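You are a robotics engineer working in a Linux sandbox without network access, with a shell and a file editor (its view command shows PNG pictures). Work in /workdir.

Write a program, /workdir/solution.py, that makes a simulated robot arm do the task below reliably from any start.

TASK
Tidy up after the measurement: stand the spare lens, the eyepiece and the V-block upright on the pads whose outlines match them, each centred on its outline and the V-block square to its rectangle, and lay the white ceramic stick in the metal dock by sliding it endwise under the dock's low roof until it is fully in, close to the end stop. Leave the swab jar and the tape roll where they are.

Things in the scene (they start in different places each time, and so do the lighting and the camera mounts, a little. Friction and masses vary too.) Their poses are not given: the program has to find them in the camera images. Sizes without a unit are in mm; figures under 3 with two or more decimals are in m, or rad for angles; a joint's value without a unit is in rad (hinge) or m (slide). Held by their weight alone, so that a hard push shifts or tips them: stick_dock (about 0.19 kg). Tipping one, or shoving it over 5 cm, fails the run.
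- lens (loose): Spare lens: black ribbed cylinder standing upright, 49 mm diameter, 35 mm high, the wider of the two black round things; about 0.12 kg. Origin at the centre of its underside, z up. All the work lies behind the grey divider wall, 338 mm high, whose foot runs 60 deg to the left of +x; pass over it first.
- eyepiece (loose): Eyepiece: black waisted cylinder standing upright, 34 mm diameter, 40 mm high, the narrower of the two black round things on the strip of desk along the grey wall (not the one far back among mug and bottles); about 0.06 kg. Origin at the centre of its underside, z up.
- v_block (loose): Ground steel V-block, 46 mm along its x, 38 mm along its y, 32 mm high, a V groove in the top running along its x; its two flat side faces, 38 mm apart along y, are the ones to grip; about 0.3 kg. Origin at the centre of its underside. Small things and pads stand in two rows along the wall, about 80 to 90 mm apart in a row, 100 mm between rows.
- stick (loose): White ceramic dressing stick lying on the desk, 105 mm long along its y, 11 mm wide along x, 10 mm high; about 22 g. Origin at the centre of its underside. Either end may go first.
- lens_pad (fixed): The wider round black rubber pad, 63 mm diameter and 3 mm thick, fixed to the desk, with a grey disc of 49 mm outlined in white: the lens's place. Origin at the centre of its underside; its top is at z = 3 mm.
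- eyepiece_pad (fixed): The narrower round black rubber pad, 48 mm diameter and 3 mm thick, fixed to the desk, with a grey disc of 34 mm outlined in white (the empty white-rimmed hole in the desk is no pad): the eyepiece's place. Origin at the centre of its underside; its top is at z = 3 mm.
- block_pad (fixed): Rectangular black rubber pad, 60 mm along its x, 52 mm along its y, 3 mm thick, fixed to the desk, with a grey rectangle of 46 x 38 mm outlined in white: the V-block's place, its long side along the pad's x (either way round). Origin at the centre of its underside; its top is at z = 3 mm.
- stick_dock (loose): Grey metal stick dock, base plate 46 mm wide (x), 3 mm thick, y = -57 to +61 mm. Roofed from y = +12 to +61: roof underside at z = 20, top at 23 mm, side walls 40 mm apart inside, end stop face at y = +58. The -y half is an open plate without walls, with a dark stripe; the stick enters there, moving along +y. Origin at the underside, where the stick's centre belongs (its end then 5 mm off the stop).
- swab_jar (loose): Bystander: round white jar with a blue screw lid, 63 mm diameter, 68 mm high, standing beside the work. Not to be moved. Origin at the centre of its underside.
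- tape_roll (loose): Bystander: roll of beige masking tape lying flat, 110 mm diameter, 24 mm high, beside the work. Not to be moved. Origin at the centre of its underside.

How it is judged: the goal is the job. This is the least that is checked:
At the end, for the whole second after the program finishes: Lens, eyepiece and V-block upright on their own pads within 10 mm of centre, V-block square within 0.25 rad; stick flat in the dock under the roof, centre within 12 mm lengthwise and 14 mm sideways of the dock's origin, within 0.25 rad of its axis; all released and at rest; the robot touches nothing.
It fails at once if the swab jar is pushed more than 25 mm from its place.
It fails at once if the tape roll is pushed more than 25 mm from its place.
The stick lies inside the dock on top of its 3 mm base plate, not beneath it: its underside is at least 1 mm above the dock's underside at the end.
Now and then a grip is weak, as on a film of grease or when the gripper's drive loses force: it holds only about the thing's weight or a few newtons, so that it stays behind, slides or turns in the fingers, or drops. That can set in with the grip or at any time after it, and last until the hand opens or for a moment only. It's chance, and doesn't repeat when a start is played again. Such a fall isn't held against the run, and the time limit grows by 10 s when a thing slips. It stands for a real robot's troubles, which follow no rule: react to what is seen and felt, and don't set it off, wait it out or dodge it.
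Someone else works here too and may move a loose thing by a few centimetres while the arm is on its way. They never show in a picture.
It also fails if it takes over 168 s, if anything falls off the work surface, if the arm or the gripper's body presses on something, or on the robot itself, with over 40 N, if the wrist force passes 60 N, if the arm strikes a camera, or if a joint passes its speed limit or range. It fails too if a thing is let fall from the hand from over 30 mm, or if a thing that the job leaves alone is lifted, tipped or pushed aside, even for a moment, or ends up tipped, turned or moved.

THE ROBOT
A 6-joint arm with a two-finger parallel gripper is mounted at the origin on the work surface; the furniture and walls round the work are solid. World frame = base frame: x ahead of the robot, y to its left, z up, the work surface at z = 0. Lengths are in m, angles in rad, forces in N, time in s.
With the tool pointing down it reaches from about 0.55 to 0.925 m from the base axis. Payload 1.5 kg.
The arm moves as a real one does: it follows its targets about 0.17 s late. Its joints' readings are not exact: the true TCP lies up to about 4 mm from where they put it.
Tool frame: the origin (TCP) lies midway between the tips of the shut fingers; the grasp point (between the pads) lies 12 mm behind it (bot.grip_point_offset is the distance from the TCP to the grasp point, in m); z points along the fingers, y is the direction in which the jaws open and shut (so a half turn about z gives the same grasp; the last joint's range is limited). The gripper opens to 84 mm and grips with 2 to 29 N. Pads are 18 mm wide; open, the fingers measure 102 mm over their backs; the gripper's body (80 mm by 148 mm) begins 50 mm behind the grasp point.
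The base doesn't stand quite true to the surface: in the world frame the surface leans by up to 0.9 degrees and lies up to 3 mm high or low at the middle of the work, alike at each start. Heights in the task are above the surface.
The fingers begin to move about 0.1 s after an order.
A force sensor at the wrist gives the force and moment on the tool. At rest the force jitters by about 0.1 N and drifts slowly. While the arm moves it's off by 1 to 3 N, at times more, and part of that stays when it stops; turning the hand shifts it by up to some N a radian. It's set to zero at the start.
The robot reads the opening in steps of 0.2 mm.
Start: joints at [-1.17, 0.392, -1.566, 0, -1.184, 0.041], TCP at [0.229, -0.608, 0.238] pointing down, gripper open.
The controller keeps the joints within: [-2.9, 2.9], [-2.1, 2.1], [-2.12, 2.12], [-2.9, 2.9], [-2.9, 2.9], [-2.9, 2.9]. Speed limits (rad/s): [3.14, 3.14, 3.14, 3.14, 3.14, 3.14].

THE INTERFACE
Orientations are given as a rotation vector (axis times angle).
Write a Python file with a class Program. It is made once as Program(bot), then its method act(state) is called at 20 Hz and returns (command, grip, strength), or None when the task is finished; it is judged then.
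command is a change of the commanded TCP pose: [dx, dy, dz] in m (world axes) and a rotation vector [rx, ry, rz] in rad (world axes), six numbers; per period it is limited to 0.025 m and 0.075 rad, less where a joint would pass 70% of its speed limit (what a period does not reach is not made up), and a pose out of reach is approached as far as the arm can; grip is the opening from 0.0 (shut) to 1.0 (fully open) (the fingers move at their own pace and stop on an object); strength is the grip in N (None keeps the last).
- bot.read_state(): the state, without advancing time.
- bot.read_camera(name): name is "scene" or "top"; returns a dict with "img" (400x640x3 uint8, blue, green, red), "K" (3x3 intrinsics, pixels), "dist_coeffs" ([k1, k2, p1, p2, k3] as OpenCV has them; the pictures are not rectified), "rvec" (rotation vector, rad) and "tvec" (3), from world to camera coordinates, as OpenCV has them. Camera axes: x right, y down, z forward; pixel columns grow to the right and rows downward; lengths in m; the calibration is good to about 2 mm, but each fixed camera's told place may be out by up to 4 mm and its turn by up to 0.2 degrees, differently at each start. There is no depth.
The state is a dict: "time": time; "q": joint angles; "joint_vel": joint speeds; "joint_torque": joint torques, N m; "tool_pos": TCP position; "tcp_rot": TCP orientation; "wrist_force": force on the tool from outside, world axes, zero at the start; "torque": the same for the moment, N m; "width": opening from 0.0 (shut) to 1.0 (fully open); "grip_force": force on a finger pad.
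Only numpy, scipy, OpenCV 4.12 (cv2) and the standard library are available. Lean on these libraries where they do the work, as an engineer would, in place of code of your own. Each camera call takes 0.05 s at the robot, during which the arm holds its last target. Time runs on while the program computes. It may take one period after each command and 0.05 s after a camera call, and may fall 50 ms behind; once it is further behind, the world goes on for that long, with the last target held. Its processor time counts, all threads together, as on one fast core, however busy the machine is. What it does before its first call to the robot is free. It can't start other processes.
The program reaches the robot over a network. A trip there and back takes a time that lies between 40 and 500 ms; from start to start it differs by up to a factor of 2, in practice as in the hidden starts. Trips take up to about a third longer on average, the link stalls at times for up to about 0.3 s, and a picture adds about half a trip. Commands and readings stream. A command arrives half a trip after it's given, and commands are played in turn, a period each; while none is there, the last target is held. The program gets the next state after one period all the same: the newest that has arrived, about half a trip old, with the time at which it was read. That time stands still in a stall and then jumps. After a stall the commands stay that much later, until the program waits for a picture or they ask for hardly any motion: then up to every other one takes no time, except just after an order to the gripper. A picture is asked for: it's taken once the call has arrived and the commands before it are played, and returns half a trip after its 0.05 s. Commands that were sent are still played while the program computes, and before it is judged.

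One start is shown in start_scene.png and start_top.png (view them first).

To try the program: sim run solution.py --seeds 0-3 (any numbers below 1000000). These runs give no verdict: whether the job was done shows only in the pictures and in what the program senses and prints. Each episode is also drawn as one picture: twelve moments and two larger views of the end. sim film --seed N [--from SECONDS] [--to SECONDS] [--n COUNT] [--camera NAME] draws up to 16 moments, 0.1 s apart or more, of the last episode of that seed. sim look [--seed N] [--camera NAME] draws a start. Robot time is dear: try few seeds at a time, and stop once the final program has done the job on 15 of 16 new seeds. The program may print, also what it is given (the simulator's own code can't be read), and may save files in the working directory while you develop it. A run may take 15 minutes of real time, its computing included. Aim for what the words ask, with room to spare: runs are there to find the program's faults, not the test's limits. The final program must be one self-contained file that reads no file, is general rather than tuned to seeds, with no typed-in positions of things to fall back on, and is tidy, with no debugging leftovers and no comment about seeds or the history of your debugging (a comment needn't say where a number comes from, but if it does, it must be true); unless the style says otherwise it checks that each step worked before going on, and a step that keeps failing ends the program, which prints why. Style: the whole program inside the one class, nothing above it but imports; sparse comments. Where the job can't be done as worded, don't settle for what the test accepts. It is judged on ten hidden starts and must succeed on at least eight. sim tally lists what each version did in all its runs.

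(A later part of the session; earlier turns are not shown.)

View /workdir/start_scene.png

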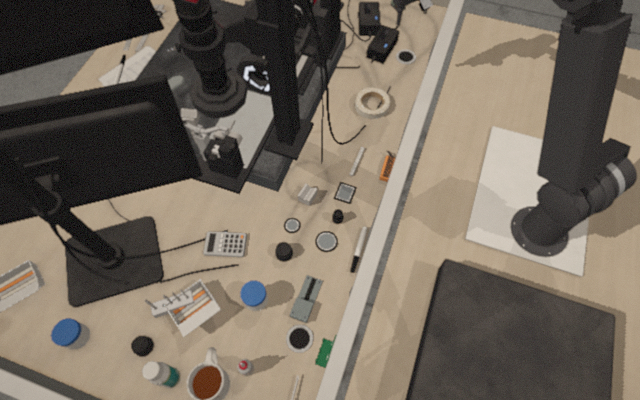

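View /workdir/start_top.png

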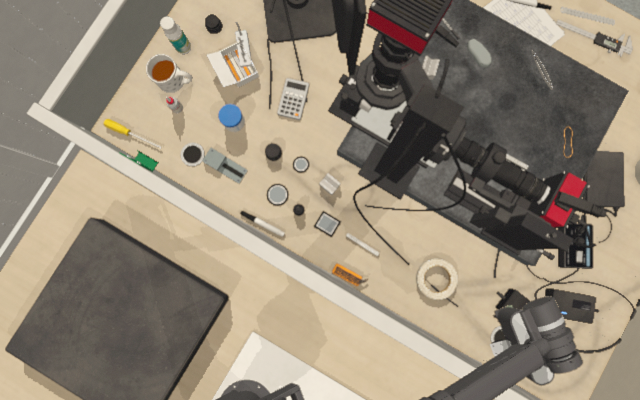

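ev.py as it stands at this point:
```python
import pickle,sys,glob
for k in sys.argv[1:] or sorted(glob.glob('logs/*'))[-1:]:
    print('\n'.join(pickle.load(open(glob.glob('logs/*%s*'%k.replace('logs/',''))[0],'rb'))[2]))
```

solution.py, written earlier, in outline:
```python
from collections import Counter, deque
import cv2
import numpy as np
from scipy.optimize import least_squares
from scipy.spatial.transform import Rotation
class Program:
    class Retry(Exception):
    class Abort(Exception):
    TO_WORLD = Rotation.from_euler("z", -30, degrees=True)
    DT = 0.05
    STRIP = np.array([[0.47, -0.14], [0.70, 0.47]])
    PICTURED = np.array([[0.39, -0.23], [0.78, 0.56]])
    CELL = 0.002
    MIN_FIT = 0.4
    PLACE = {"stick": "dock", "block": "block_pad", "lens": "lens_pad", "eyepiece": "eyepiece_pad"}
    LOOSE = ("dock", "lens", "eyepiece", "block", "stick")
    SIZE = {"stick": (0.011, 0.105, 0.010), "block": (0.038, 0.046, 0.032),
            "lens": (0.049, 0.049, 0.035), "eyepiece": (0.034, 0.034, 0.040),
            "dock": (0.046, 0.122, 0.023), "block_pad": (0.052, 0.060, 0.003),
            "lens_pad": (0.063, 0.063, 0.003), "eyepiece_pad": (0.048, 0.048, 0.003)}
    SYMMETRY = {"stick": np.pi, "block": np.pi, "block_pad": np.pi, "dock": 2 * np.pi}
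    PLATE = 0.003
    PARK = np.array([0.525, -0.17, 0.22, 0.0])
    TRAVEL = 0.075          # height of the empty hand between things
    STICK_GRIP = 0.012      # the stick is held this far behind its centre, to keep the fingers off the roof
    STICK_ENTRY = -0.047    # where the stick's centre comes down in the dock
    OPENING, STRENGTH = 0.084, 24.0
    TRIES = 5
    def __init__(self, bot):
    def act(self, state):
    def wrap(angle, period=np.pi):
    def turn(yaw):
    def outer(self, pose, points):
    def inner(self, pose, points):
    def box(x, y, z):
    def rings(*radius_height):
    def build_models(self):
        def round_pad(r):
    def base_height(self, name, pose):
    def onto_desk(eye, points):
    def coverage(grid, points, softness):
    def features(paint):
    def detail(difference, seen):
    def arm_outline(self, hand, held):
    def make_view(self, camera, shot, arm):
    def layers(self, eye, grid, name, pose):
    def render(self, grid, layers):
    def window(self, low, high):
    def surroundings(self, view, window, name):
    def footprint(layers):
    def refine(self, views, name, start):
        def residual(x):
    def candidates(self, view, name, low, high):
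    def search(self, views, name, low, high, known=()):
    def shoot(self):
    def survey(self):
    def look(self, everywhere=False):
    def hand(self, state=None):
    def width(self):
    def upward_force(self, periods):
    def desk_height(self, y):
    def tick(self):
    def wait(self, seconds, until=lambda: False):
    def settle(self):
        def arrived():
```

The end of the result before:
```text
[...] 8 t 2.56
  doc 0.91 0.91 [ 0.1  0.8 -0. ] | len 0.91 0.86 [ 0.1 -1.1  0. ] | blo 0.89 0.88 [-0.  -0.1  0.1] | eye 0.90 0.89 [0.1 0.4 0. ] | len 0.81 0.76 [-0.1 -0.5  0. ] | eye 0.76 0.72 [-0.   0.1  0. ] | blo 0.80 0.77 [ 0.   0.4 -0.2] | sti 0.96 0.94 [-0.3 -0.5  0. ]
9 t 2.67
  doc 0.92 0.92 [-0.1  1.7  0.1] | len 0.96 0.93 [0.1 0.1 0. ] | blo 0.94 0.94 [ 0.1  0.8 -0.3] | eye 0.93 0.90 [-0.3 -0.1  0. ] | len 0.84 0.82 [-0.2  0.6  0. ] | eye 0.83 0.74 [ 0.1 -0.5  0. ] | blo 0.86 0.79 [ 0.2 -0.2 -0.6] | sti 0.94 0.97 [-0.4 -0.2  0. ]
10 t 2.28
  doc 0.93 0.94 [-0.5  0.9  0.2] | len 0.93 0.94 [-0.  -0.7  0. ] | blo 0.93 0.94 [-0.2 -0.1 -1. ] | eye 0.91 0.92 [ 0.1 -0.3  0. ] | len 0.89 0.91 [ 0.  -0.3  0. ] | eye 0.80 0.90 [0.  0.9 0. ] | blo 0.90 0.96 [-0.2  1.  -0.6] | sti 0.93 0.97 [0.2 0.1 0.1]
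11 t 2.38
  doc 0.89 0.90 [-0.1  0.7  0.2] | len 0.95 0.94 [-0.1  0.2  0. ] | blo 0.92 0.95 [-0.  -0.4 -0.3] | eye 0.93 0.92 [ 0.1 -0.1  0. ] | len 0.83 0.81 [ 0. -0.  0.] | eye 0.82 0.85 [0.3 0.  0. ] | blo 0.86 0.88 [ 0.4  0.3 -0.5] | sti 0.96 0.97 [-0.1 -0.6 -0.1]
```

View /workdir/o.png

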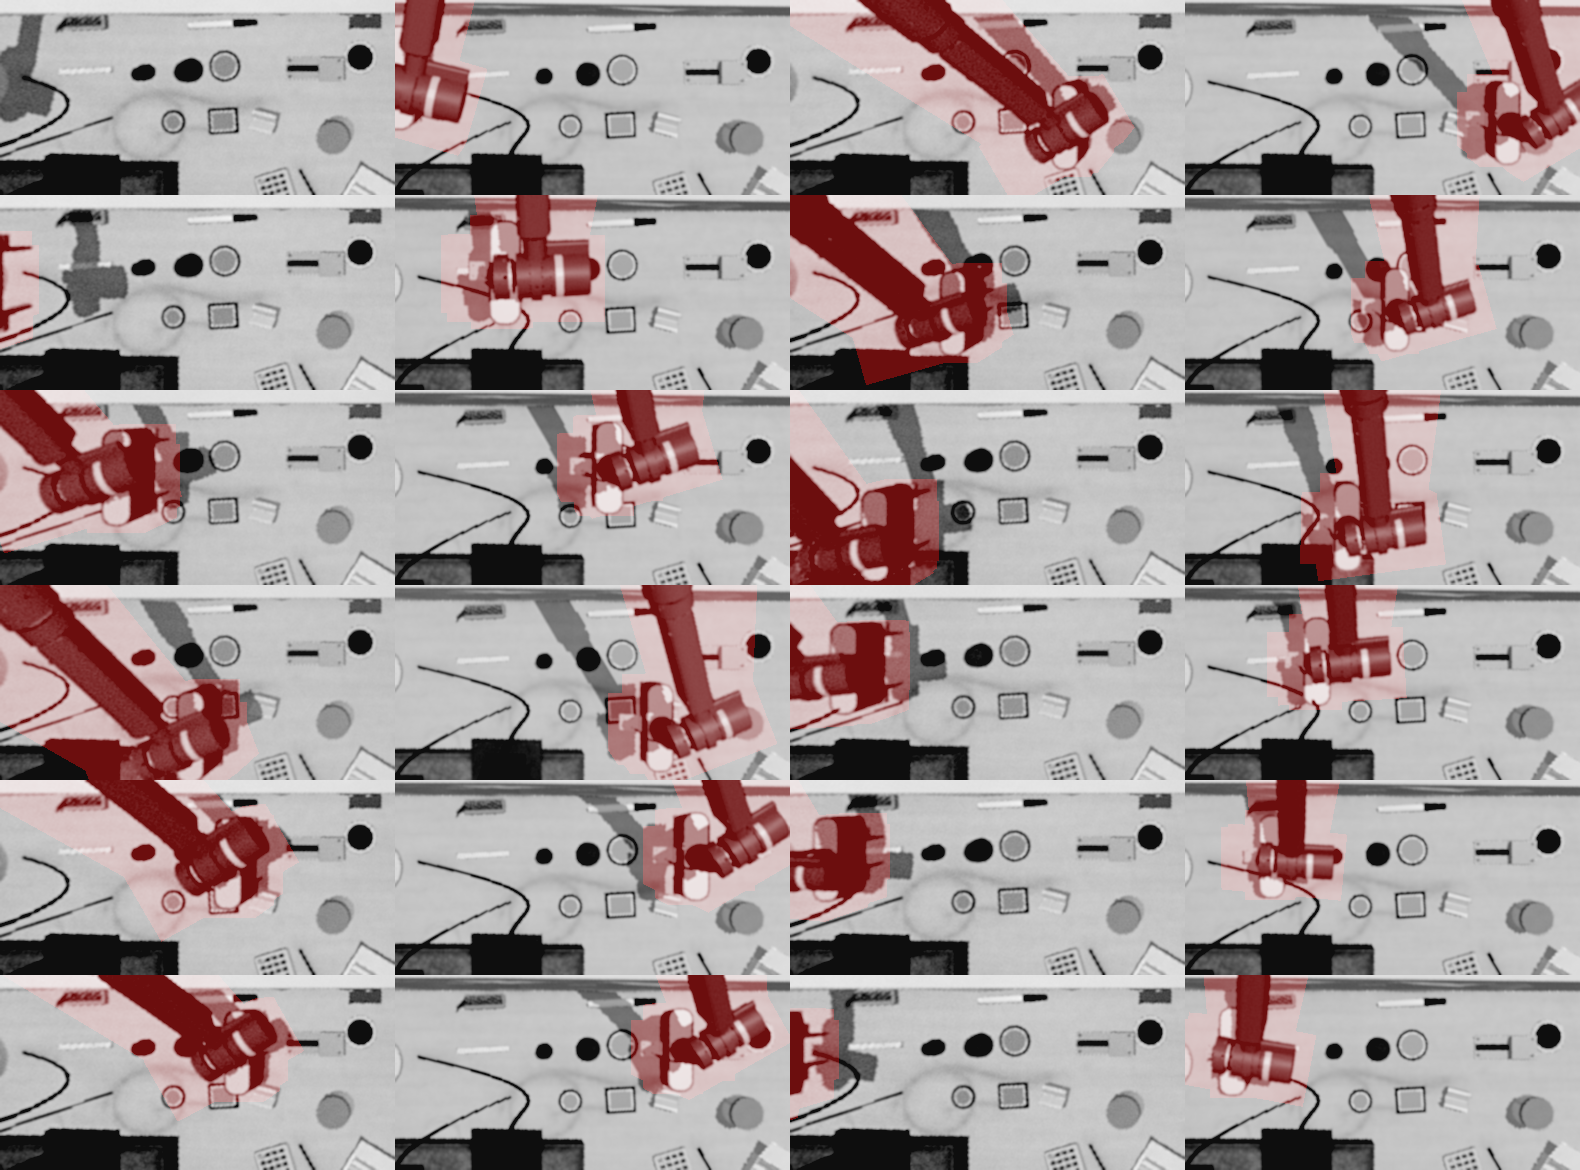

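```bash
cd /workdir; python3 mkdev.py; sim run dev.py --seeds 0; python3 ev.py
```

```text
seed 0: ran (123.95 s, 7.11 s of it while the program computed)
  peaks (forces smoothed over 0.04 s; joint_speed as a share of its limit): {'wrist_N': 21.29, 'joint_speed': 0.53}
  printed:
    29.5 s: cannot see the dock
    49.5 s: the stick is 20 mm off its place
    109.8 s: the fingertips did not find the surface where it should be
    115.7 s: the fingertips did not find the surface where it should be
    122.0 s: the fingertips did not find the surface where it should be
    Stopped: stick: failed 5 times, last because the fingertips did not find the surface where it should be
    24834_2213 desk [376.6   0.3 -67.9  -4.4] herr [ 1.1 -0.1] stick [-1.  29.8] -0.05 block [-2.   1.9] 0.00 lens [2.6 1.5] 0.00 eyepiece [2.4 1.4] 0.00
    49.5 MOVED stick [-6.8 20.4  0.8] 0.68
seed 0 drawn, picture: /workdir/pics/film_15_0.png
1 run
7.1 look [529.3 295.3  75.7] cpu 0.14 dock 0.95 [ 0.1 -0.4  0.1] lens 0.88 [ 0.1 -0.3  0. ] eyepiece 0.84 [ 0.  -0.2  0. ] stick 0.99 [-0.   0.3  0.1]
13.6 lower floor -7.0 3.3 took 4.8 F 11.1
17.1 look [ 533.6 -154.3   75.8] cpu 0.22 dock 0.92 [-0.2  0.2 -0.1] lens 0.89 [-0.1  0.3  0. ] eyepiece 0.87 [-0.   0.1  0. ] block 0.93 [0.1 0.1 0. ] stick 0.95 [ 0.1 -0.6 -0.2]
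23.6 lower floor -10.7 -4.4 took 4.6 F 15.5
24.6 close stick 10.3 30.5
24.6 route cpu 0.03 None
29.5 look [529.3 342.6  34.2] cpu 0.20 lens 0.88 [ 0.1 -0.3  0. ] eyepiece 0.85 [ 0.  -0.1  0. ] block 0.83 [-0.1  0.1 -1. ]
33.8 lower floor -0.1 2.9 took 4.3 F 15.8
35.9 look [529.7 257.8  75.5] cpu 0.18 dock 0.78 [-0.8 -1.8 -5. ] lens 0.86 [-0.1 -0.1  0. ] eyepiece 0.85 [0. 0. 0.] block 0.96 [-0.1 -0.4  1. ] stick 0.95 [-6.8 -0.6 -6.7]
42.5 lower floor -3.1 2.7 took 4.7 F 11.6
43.4 close stick 10.7 26.9
47.3 lower floor 2.3 3.5 took 2.6 F 5.9
49.5 look [528.9 299.4  75.7] cpu 0.91 dock 0.55 [-3.6  0.2  2.7] lens 0.88 [0. 0. 0.] eyepiece 0.84 [0. 0. 0.] stick 0.68 [-6.8 20.4  0.8]
49.5 MOVED stick [-6.8 20.4  0.8] 0.68
52.0 look [630.5 227.7  75.1] cpu 0.23 dock 0.87 [-0.4  1.1 -0.3] lens 0.68 [0.4 0.2 0. ] eyepiece 0.87 [-0.  -0.1  0. ] block 0.92 [-0.  -0.2 -0.3] stick 0.70 [-0.2 -0.   0.2]
57.5 lower floor 8.5 None took 3.7 F 0.0
58.4 close block 37.7 24.0
58.4 route cpu 0.00 [634.5 218.3]
63.8 lower floor 5.6 11.0 took 4.3 F 12.1
65.9 look [634.8 148.2  74. ] cpu 0.60 dock 0.86 [-0.2 -0.  -0. ] lens 0.90 [-0.4  0.3  0. ] eyepiece 0.61 [-0.3  0.6  0. ] block 0.65 [-1.9  1.7  0.3] stick 0.75 [ 1.9  1.7 -3. ]
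68.3 look [534.2  84.5  73.4] cpu 0.62 dock 0.87 [ 0.1 -0.   0. ] lens 0.74 [-0.1 -0.2  0. ] block 0.23 LOST stick 0.72 [-0.1 -0.1 -0.3]
75.0 lower floor 6.9 None took 4.5 F 0.9
75.9 close lens 44.7 23.8
75.9 route cpu 0.00 [526.8 221.4]
81.5 lower floor 5.6 10.9 took 4.6 F 12.6
83.5 look [525.3 152.3  74. ] cpu 0.64 dock 0.86 [0.  0.  0.1] lens 0.80 [1.7 3.1 0. ] eyepiece 0.72 [ 0.3 -0.5  0. ] block 0.55 [-0.2  0.1 -0.2] stick 0.71 [1.6 6.  0.1]
86.4 look [537.    4.   73.1] cpu 0.59 dock 0.86 [ 0.1  0.  -0. ] lens 0.77 [ 0.3 -0.4  0. ] eyepiece 0.74 [0.1 0.  0. ] block 0.25 LOST stick 0.71 [-0.3 -0.2 -0.3]
93.0 lower floor 6.0 None took 4.6 F 0.8
93.9 close eyepiece 30.1 24.0
93.9 route cpu 0.00 [636.9 118.4]
100.0 lower floor 4.5 10.1 took 4.7 F 7.9
102.0 look [600.8  56.8  73.1] cpu 0.56 dock 0.86 [ 0. -0. -0.] lens 0.84 [-0.3  0.1  0. ] eyepiece 0.70 [1.2 1.  0. ] block 0.63 [-0.   0.  -0.1] stick 0.71 [-0.1 -0.1 -0. ]
105.1 look [525.2 324.2  75.8] cpu 0.71 dock 0.87 [0.1 1.  0.3] lens 0.75 [ 0.9 -1.3  0. ] eyepiece 0.73 [1.2 0.3 0. ] block 0.09 LOST stick 0.69 [-0.6  0.1  1.4]
109.8 lower floor -2.7 23.1 took 2.3 F 20.6
111.2 look [525.4 326.7  75.8] cpu 0.48 dock 0.88 [ 0.2 -0.3 -0.4] lens 0.76 [-0. -0.  0.] eyepiece 0.72 [0. 0. 0.] block 0.09 LOST stick 0.70 [0.9 2.1 0.4]
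115.7 lower floor -2.7 23.2 took 2.3 F 20.7
117.4 look [525.4 329.4  75.9] cpu 0.64 dock 0.89 [ 0.4  0.2 -0. ] lens 0.77 [0. 0. 0.] eyepiece 0.72 [0. 0. 0.] block 0.10 LOST stick 0.68 [0.8 2.1 0.3]
122.0 lower floor -2.7 23.2 took 2.3 F 20.7
```

View /workdir/pics/film_15_0.png

```bash
cd /workdir; cat > shots.py <<'E'
import pickle,sys,glob,numpy as np,cv2
from solution import Program
L,S,ev=pickle.load(open(glob.glob('logs/*%s*'%sys.argv[1])[0],'rb'))
idx=[int(a) for a in sys.argv[2:]]; P=Program(None); rows=[]
for i in idx:
    t,shots,poses,sh,hand,held=S[i]; P.camera_shift=sh; P.poses=S[min(i+1,len(S)-1)][2]; r=[]
    for cam in('scene','top'):
        v=P.make_view(cam,*shots[cam]); f=v['features'][45:150,45:355]
        g=np.clip((f[...,0]+1.3)*150,0,255);s=v['seen'][45:150,45:355]
        a=np.dstack([g,g,np.where(s>.5,g,g*.7+70)]); c=np.clip((f[...,1]+.2)*200,0,255)
        r.append(np.vstack([a,np.dstack([c]*3)]).astype(np.uint8))
    im=cv2.resize(np.hstack(r),None,fx=2.4,fy=2.4,interpolation=cv2.INTER_CUBIC); cv2.putText(im,'%d t=%.1f'%(i,t),(5,20),0,.7,(0,255,0),2); rows.append(im)
cv2.imwrite('o.png',np.vstack(rows))
E
python3 shots.py 24834 3 5 7 8
```

View /workdir/o.png

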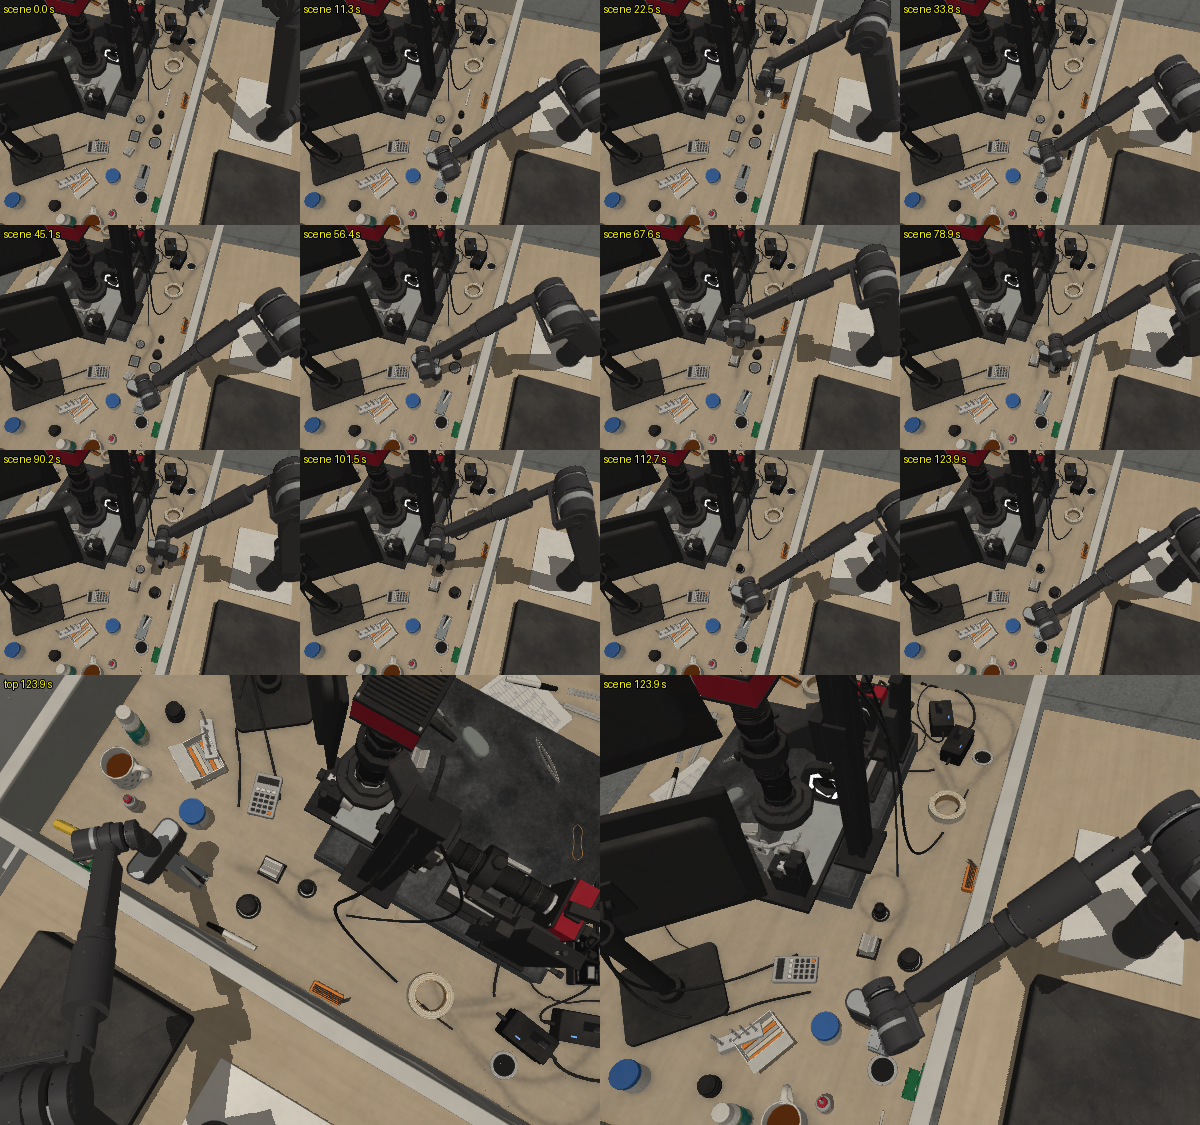

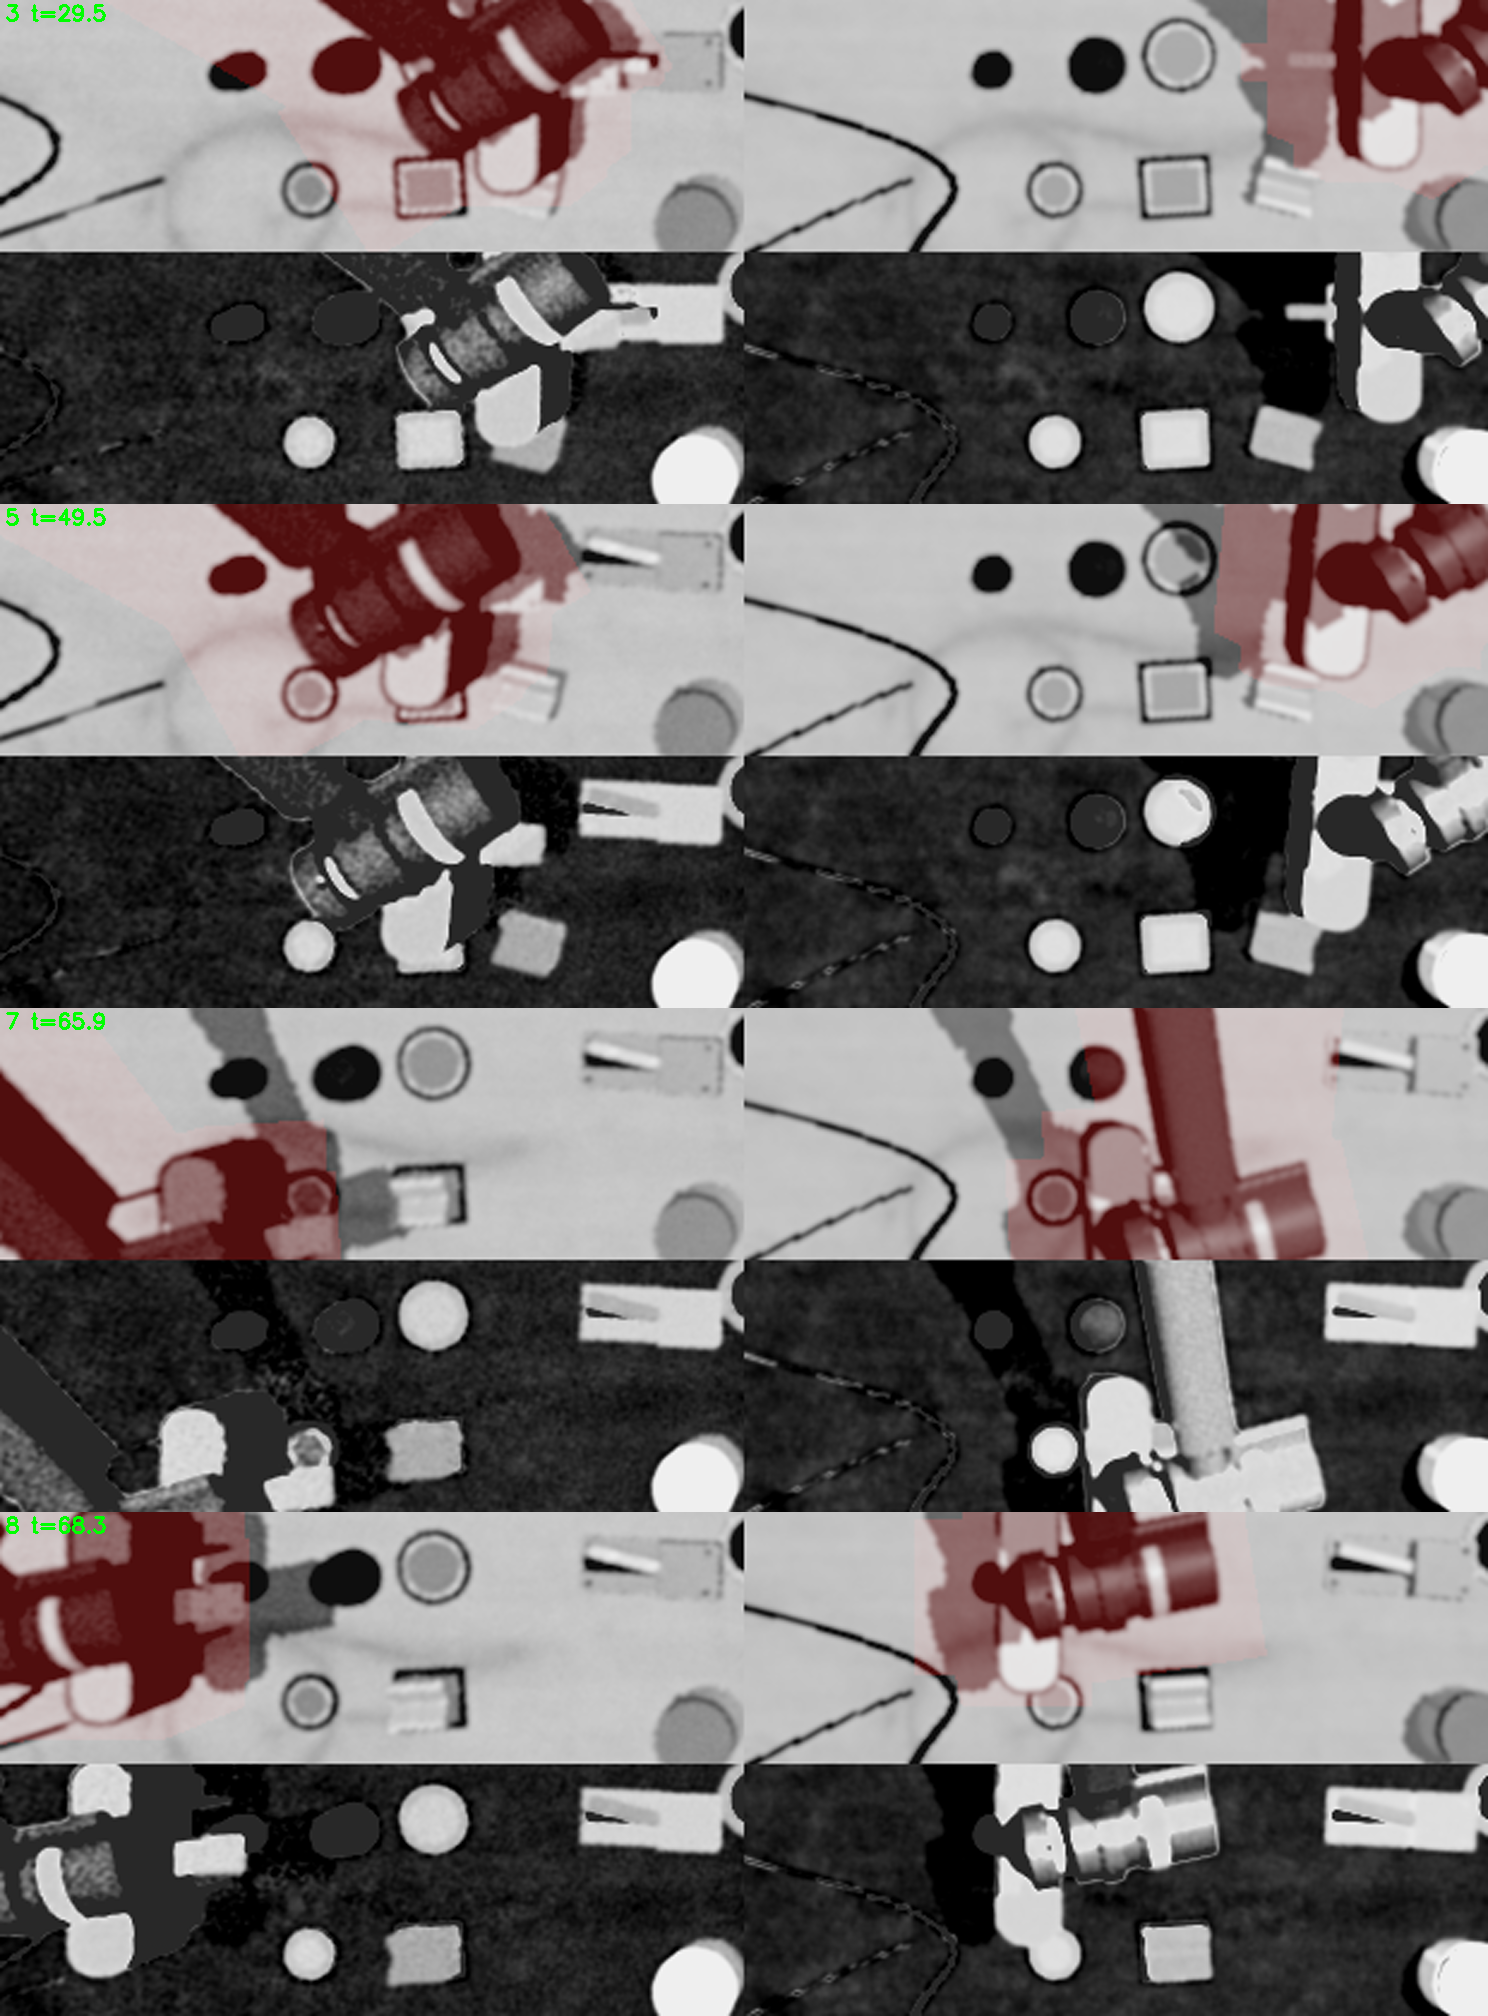

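```bash
cd /workdir; cat > t5.py <<'E'
import pickle,sys,glob,numpy as np,cv2
from solution import Program
np.set_printoptions(precision=1,suppress=True,linewidth=200)
L,S,ev=pickle.load(open(glob.glob('logs/*24834*')[0],'rb')); P=Program(None)
for st,tg,op,h in L[::4]:
    if 32.4<st['time']<35 or 42<st['time']<48.5: print('%.2f'%st['time'],P.hand(st)*[1e3,1e3,1e3,57],tg*[1e3,1e3,1e3,57],st['wrist_force'],round(st['width']*84,1),round(st['grip_force'],1))
rows=[]
for i,n,cam in ((1,'dock','scene'),(4,'dock','scene'),(8,'dock','scene'),(8,'dock','top'),(8,'block_pad','scene'),(8,'block_pad','top')):
    t,shots,poses,sh,hand,held=S[i]; P.camera_shift=sh; P.poses=S[i+1][2]
    print(i,{k:P.poses[k]*[1e3,1e3,57] for k in('dock','stick') if k in P.poses})
    v=P.make_view(cam,*shots[cam]); c=P.poses[n][:2]; w=P.window(c-[.0401,.1101],c+[.04,.08]); 
    m=P.render(P.grid[w],P.surroundings(v,w,None)); f=v['features'][w]
    rows.append(np.hstack([np.clip((f[:40,:90,0]+1.3)*150,0,255),np.clip((m[:40,:90,0]+1.3)*150,0,255),np.clip((f[:40,:90,1]+.2)*200,0,255),np.clip((m[:40,:90,1]+.2)*200,0,255)]).astype(np.uint8))
cv2.imwrite('o.png',cv2.resize(np.vstack(rows),None,fx=5,fy=5,interpolation=cv2.INTER_CUBIC))
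E
python3 t5.py
```

View /workdir/o.png

```text
32.53 [529.2 343.   12.2  -0. ] [529.2 342.9   6.7  -0. ] [ 3.8 -2.6 -0.1] 10.3 24.0
32.73 [529.2 342.9   9.6  -0. ] [529.2 342.9   4.1  -0. ] [ 3.9 -2.6  0.2] 10.3 24.0
32.93 [529.2 343.    7.4  -0. ] [529.2 342.9   1.9  -0. ] [ 3.5 -2.9  0.3] 10.3 24.0
33.12 [529.2 343.    5.   -0. ] [529.2 342.9  -0.1  -0. ] [ 3.7 -2.3  0.1] 10.3 24.0
33.33 [529.2 343.    3.   -0. ] [529.2 342.9   2.2  -0. ] [ 2.8 -2.5  7. ] 10.3 27.3
33.53 [529.5 343.1   2.9   0. ] [529.2 342.9   2.2  -0. ] [-0.1 -3.2 15.5] 10.3 29.7
33.73 [529.6 343.1   2.9   0. ] [529.2 342.9   2.2  -0. ] [-0.1 -3.2 15.7] 10.3 29.8
33.93 [529.6 343.1   2.9   0. ] [529.2 342.9   2.9  -0. ] [ 0.1 -3.2 15.3] 10.3 29.7
34.13 [529.6 343.1   2.9   0. ] [529.2 342.9   2.9  -0. ] [ 0.6 -3.3 15. ] 10.3 29.7
34.33 [530.  343.2   3.    0. ] [529.2 342.9   4.3  -0. ] [ 6.  -3.1  8.3] 23.5 4.2
34.54 [530.  343.2   2.9   0. ] [529.2 342.9  33.8  -0. ] [ 6.1 -3.   8.6] 26.1 4.2
34.73 [529.7 343.1   3.1   0. ] [529.2 342.9  69.2  -0. ] [ 5.8 -2.2  3.6] 26.3 1.8
34.93 [526.2 340.6  23.1   0. ] [529.2 337.1  74.9  -0. ] [ 3.4 -2.2 -1.1] 26.3 0.0
42.16 [521.3 342.4   2.7  -6.7] [521.1 342.4   2.1  -6.7] [ 1.1 -3.1 11.4] 37.0 5.7
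42.37 [521.3 342.4   2.7  -6.7] [521.1 342.4   2.1  -6.7] [ 1.1 -3.1 11.6] 37.0 5.7
42.57 [521.3 342.4   2.7  -6.7] [521.1 342.4   4.7  -6.7] [ 1.  -3.1 11.5] 37.0 5.7
42.77 [521.3 342.4   2.7  -6.7] [521.1 342.4   4.7  -6.7] [ 1.1 -3.1 11.6] 37.0 5.7
42.97 [520.9 342.2   2.8  -6.7] [521.1 342.4   4.7  -6.7] [ 1.  -0.1 16.3] 32.5 8.1
43.16 [520.3 341.9   2.8  -6.7] [521.1 342.4   4.7  -6.7] [ 0.4 -2.  15.3] 12.1 7.7
43.36 [520.3 341.9   2.8  -6.7] [521.1 342.4   4.7  -6.7] [ 0.3 -1.9 15.3] 10.7 26.9
43.55 [520.3 341.9   2.8  -6.7] [521.1 342.6   8.3  -6.7] [ 0.2 -2.  15.3] 10.7 26.9
43.77 [520.3 341.9   2.9  -6.7] [521.7 347.1   8.3  -6.5] [ 1.5 -2.  11. ] 10.7 25.3
43.88 [520.1 341.8   3.2  -6.7] [523.  356.5   8.3  -6.2] [ 4.6 -3.1  0.3] 10.5 22.7
44.17 [519.9 344.1   6.1  -6.6] [524.6 368.3   8.3  -5.7] [ 4.2 -3.  -0.1] 10.5 22.4
44.37 [522.7 351.7  10.3  -6.4] [526.2 379.2   8.3  -5.3] [ 3.2 -3.2 -0.4] 10.5 22.4
44.57 [524.5 362.8  10.8  -5.9] [527.1 386.4   8.3  -5.1] [ 3.8 -3.1 -0.2] 10.5 22.4
44.76 [525.7 373.7   9.3  -5.5] [527.4 388.2   8.3  -5. ] [ 3.8 -3.3 -0.4] 10.5 22.4
44.97 [526.8 383.1   8.7  -5.2] [527.4 388.2   8.3  -5. ] [ 4.4 -3.1 -0.6] 10.5 22.4
45.16 [527.3 387.4   8.6  -5. ] [527.4 388.2   8.3  -5. ] [ 3.9 -3.4 -0.2] 10.5 22.4
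45.35 [527.4 387.9   8.6  -5. ] [527.4 388.2   6.3  -5. ] [ 3.9 -3.4 -0.2] 10.5 22.4
45.55 [527.4 388.    8.6  -5. ] [527.4 388.2   6.1  -5. ] [ 3.9 -3.3 -0.2] 10.5 22.4
45.77 [527.2 387.8   7.6  -5. ] [527.4 388.2   5.1  -5. ] [ 3.8 -3.  -0.1] 10.5 22.4
45.97 [527.4 387.9   6.6  -5. ] [527.4 388.2   4.1  -5. ] [ 4.  -3.1 -0.1] 10.5 22.4
46.16 [527.6 388.1   6.2  -5. ] [527.4 388.2   3.7  -5. ] [ 4.  -3.  -0.1] 10.5 22.4
46.37 [527.7 388.2   4.9  -5. ] [527.4 388.2   2.4  -5. ] [ 3.9 -3.  -0.1] 10.5 22.4
46.56 [527.7 388.4   4.5  -5. ] [527.4 388.2   2.3  -5. ] [ 4.1 -3.2 -0. ] 10.5 22.4
46.77 [527.7 388.6   3.5  -5. ] [527.4 388.2   2.7  -5. ] [ 3.4 -3.2  3.5] 10.5 24.0
46.97 [527.8 388.6   3.5  -5. ] [527.4 388.2   2.7  -5. ] [ 2.5 -3.3  3.9] 10.5 24.0
47.16 [527.9 388.7   3.5  -5. ] [527.4 388.2   2.7  -5. ] [ 2.4 -3.4  6.2] 10.5 25.0
47.37 [527.9 388.7   3.5  -5. ] [527.4 388.2   3.5  -5. ] [ 2.4 -3.5  6.1] 10.5 25.0
47.57 [527.9 388.7   3.5  -5. ] [527.4 388.2   3.5  -5. ] [ 2.4 -3.2  6.2] 10.5 25.0
47.77 [528.2 388.9   3.5  -5. ] [527.4 388.2   3.5  -5. ] [ 5.3 -4.1  5.4] 17.5 2.6
47.97 [528.2 388.9   3.5  -5. ] [527.4 388.2  24.4  -5. ] [ 5.5 -4.2  6.3] 26.3 3.1
48.16 [528.2 388.9   3.5  -5. ] [527.4 388.2  62.9  -5. ] [ 5.4 -4.2  6.4] 26.6 3.1
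48.35 [525.4 386.7  10.2  -5. ] [527.4 386.6  75.3  -5. ] [ 4.6 -2.7 -0.6] 26.6 0.0
1 {'dock': array([529.5, 401.6,   0.1]), 'stick': array([533.9, -55.3,   3.2])}
4 {'dock': array([528.4, 400.1,  -5. ]), 'stick': array([528.4, 400.1,  -5. ])}
8 {'dock': array([524.4, 401.4,  -2.6]), 'stick': array([523.3, 422.2,  -7.2])}
8 {'dock': array([524.4, 401.4,  -2.6]), 'stick': array([523.3, 422.2,  -7.2])}
8 {'dock': array([524.4, 401.4,  -2.6]), 'stick': array([523.3, 422.2,  -7.2])}
8 {'dock': array([524.4, 401.4,  -2.6]), 'stick': array([523.3, 422.2,  -7.2])}
```

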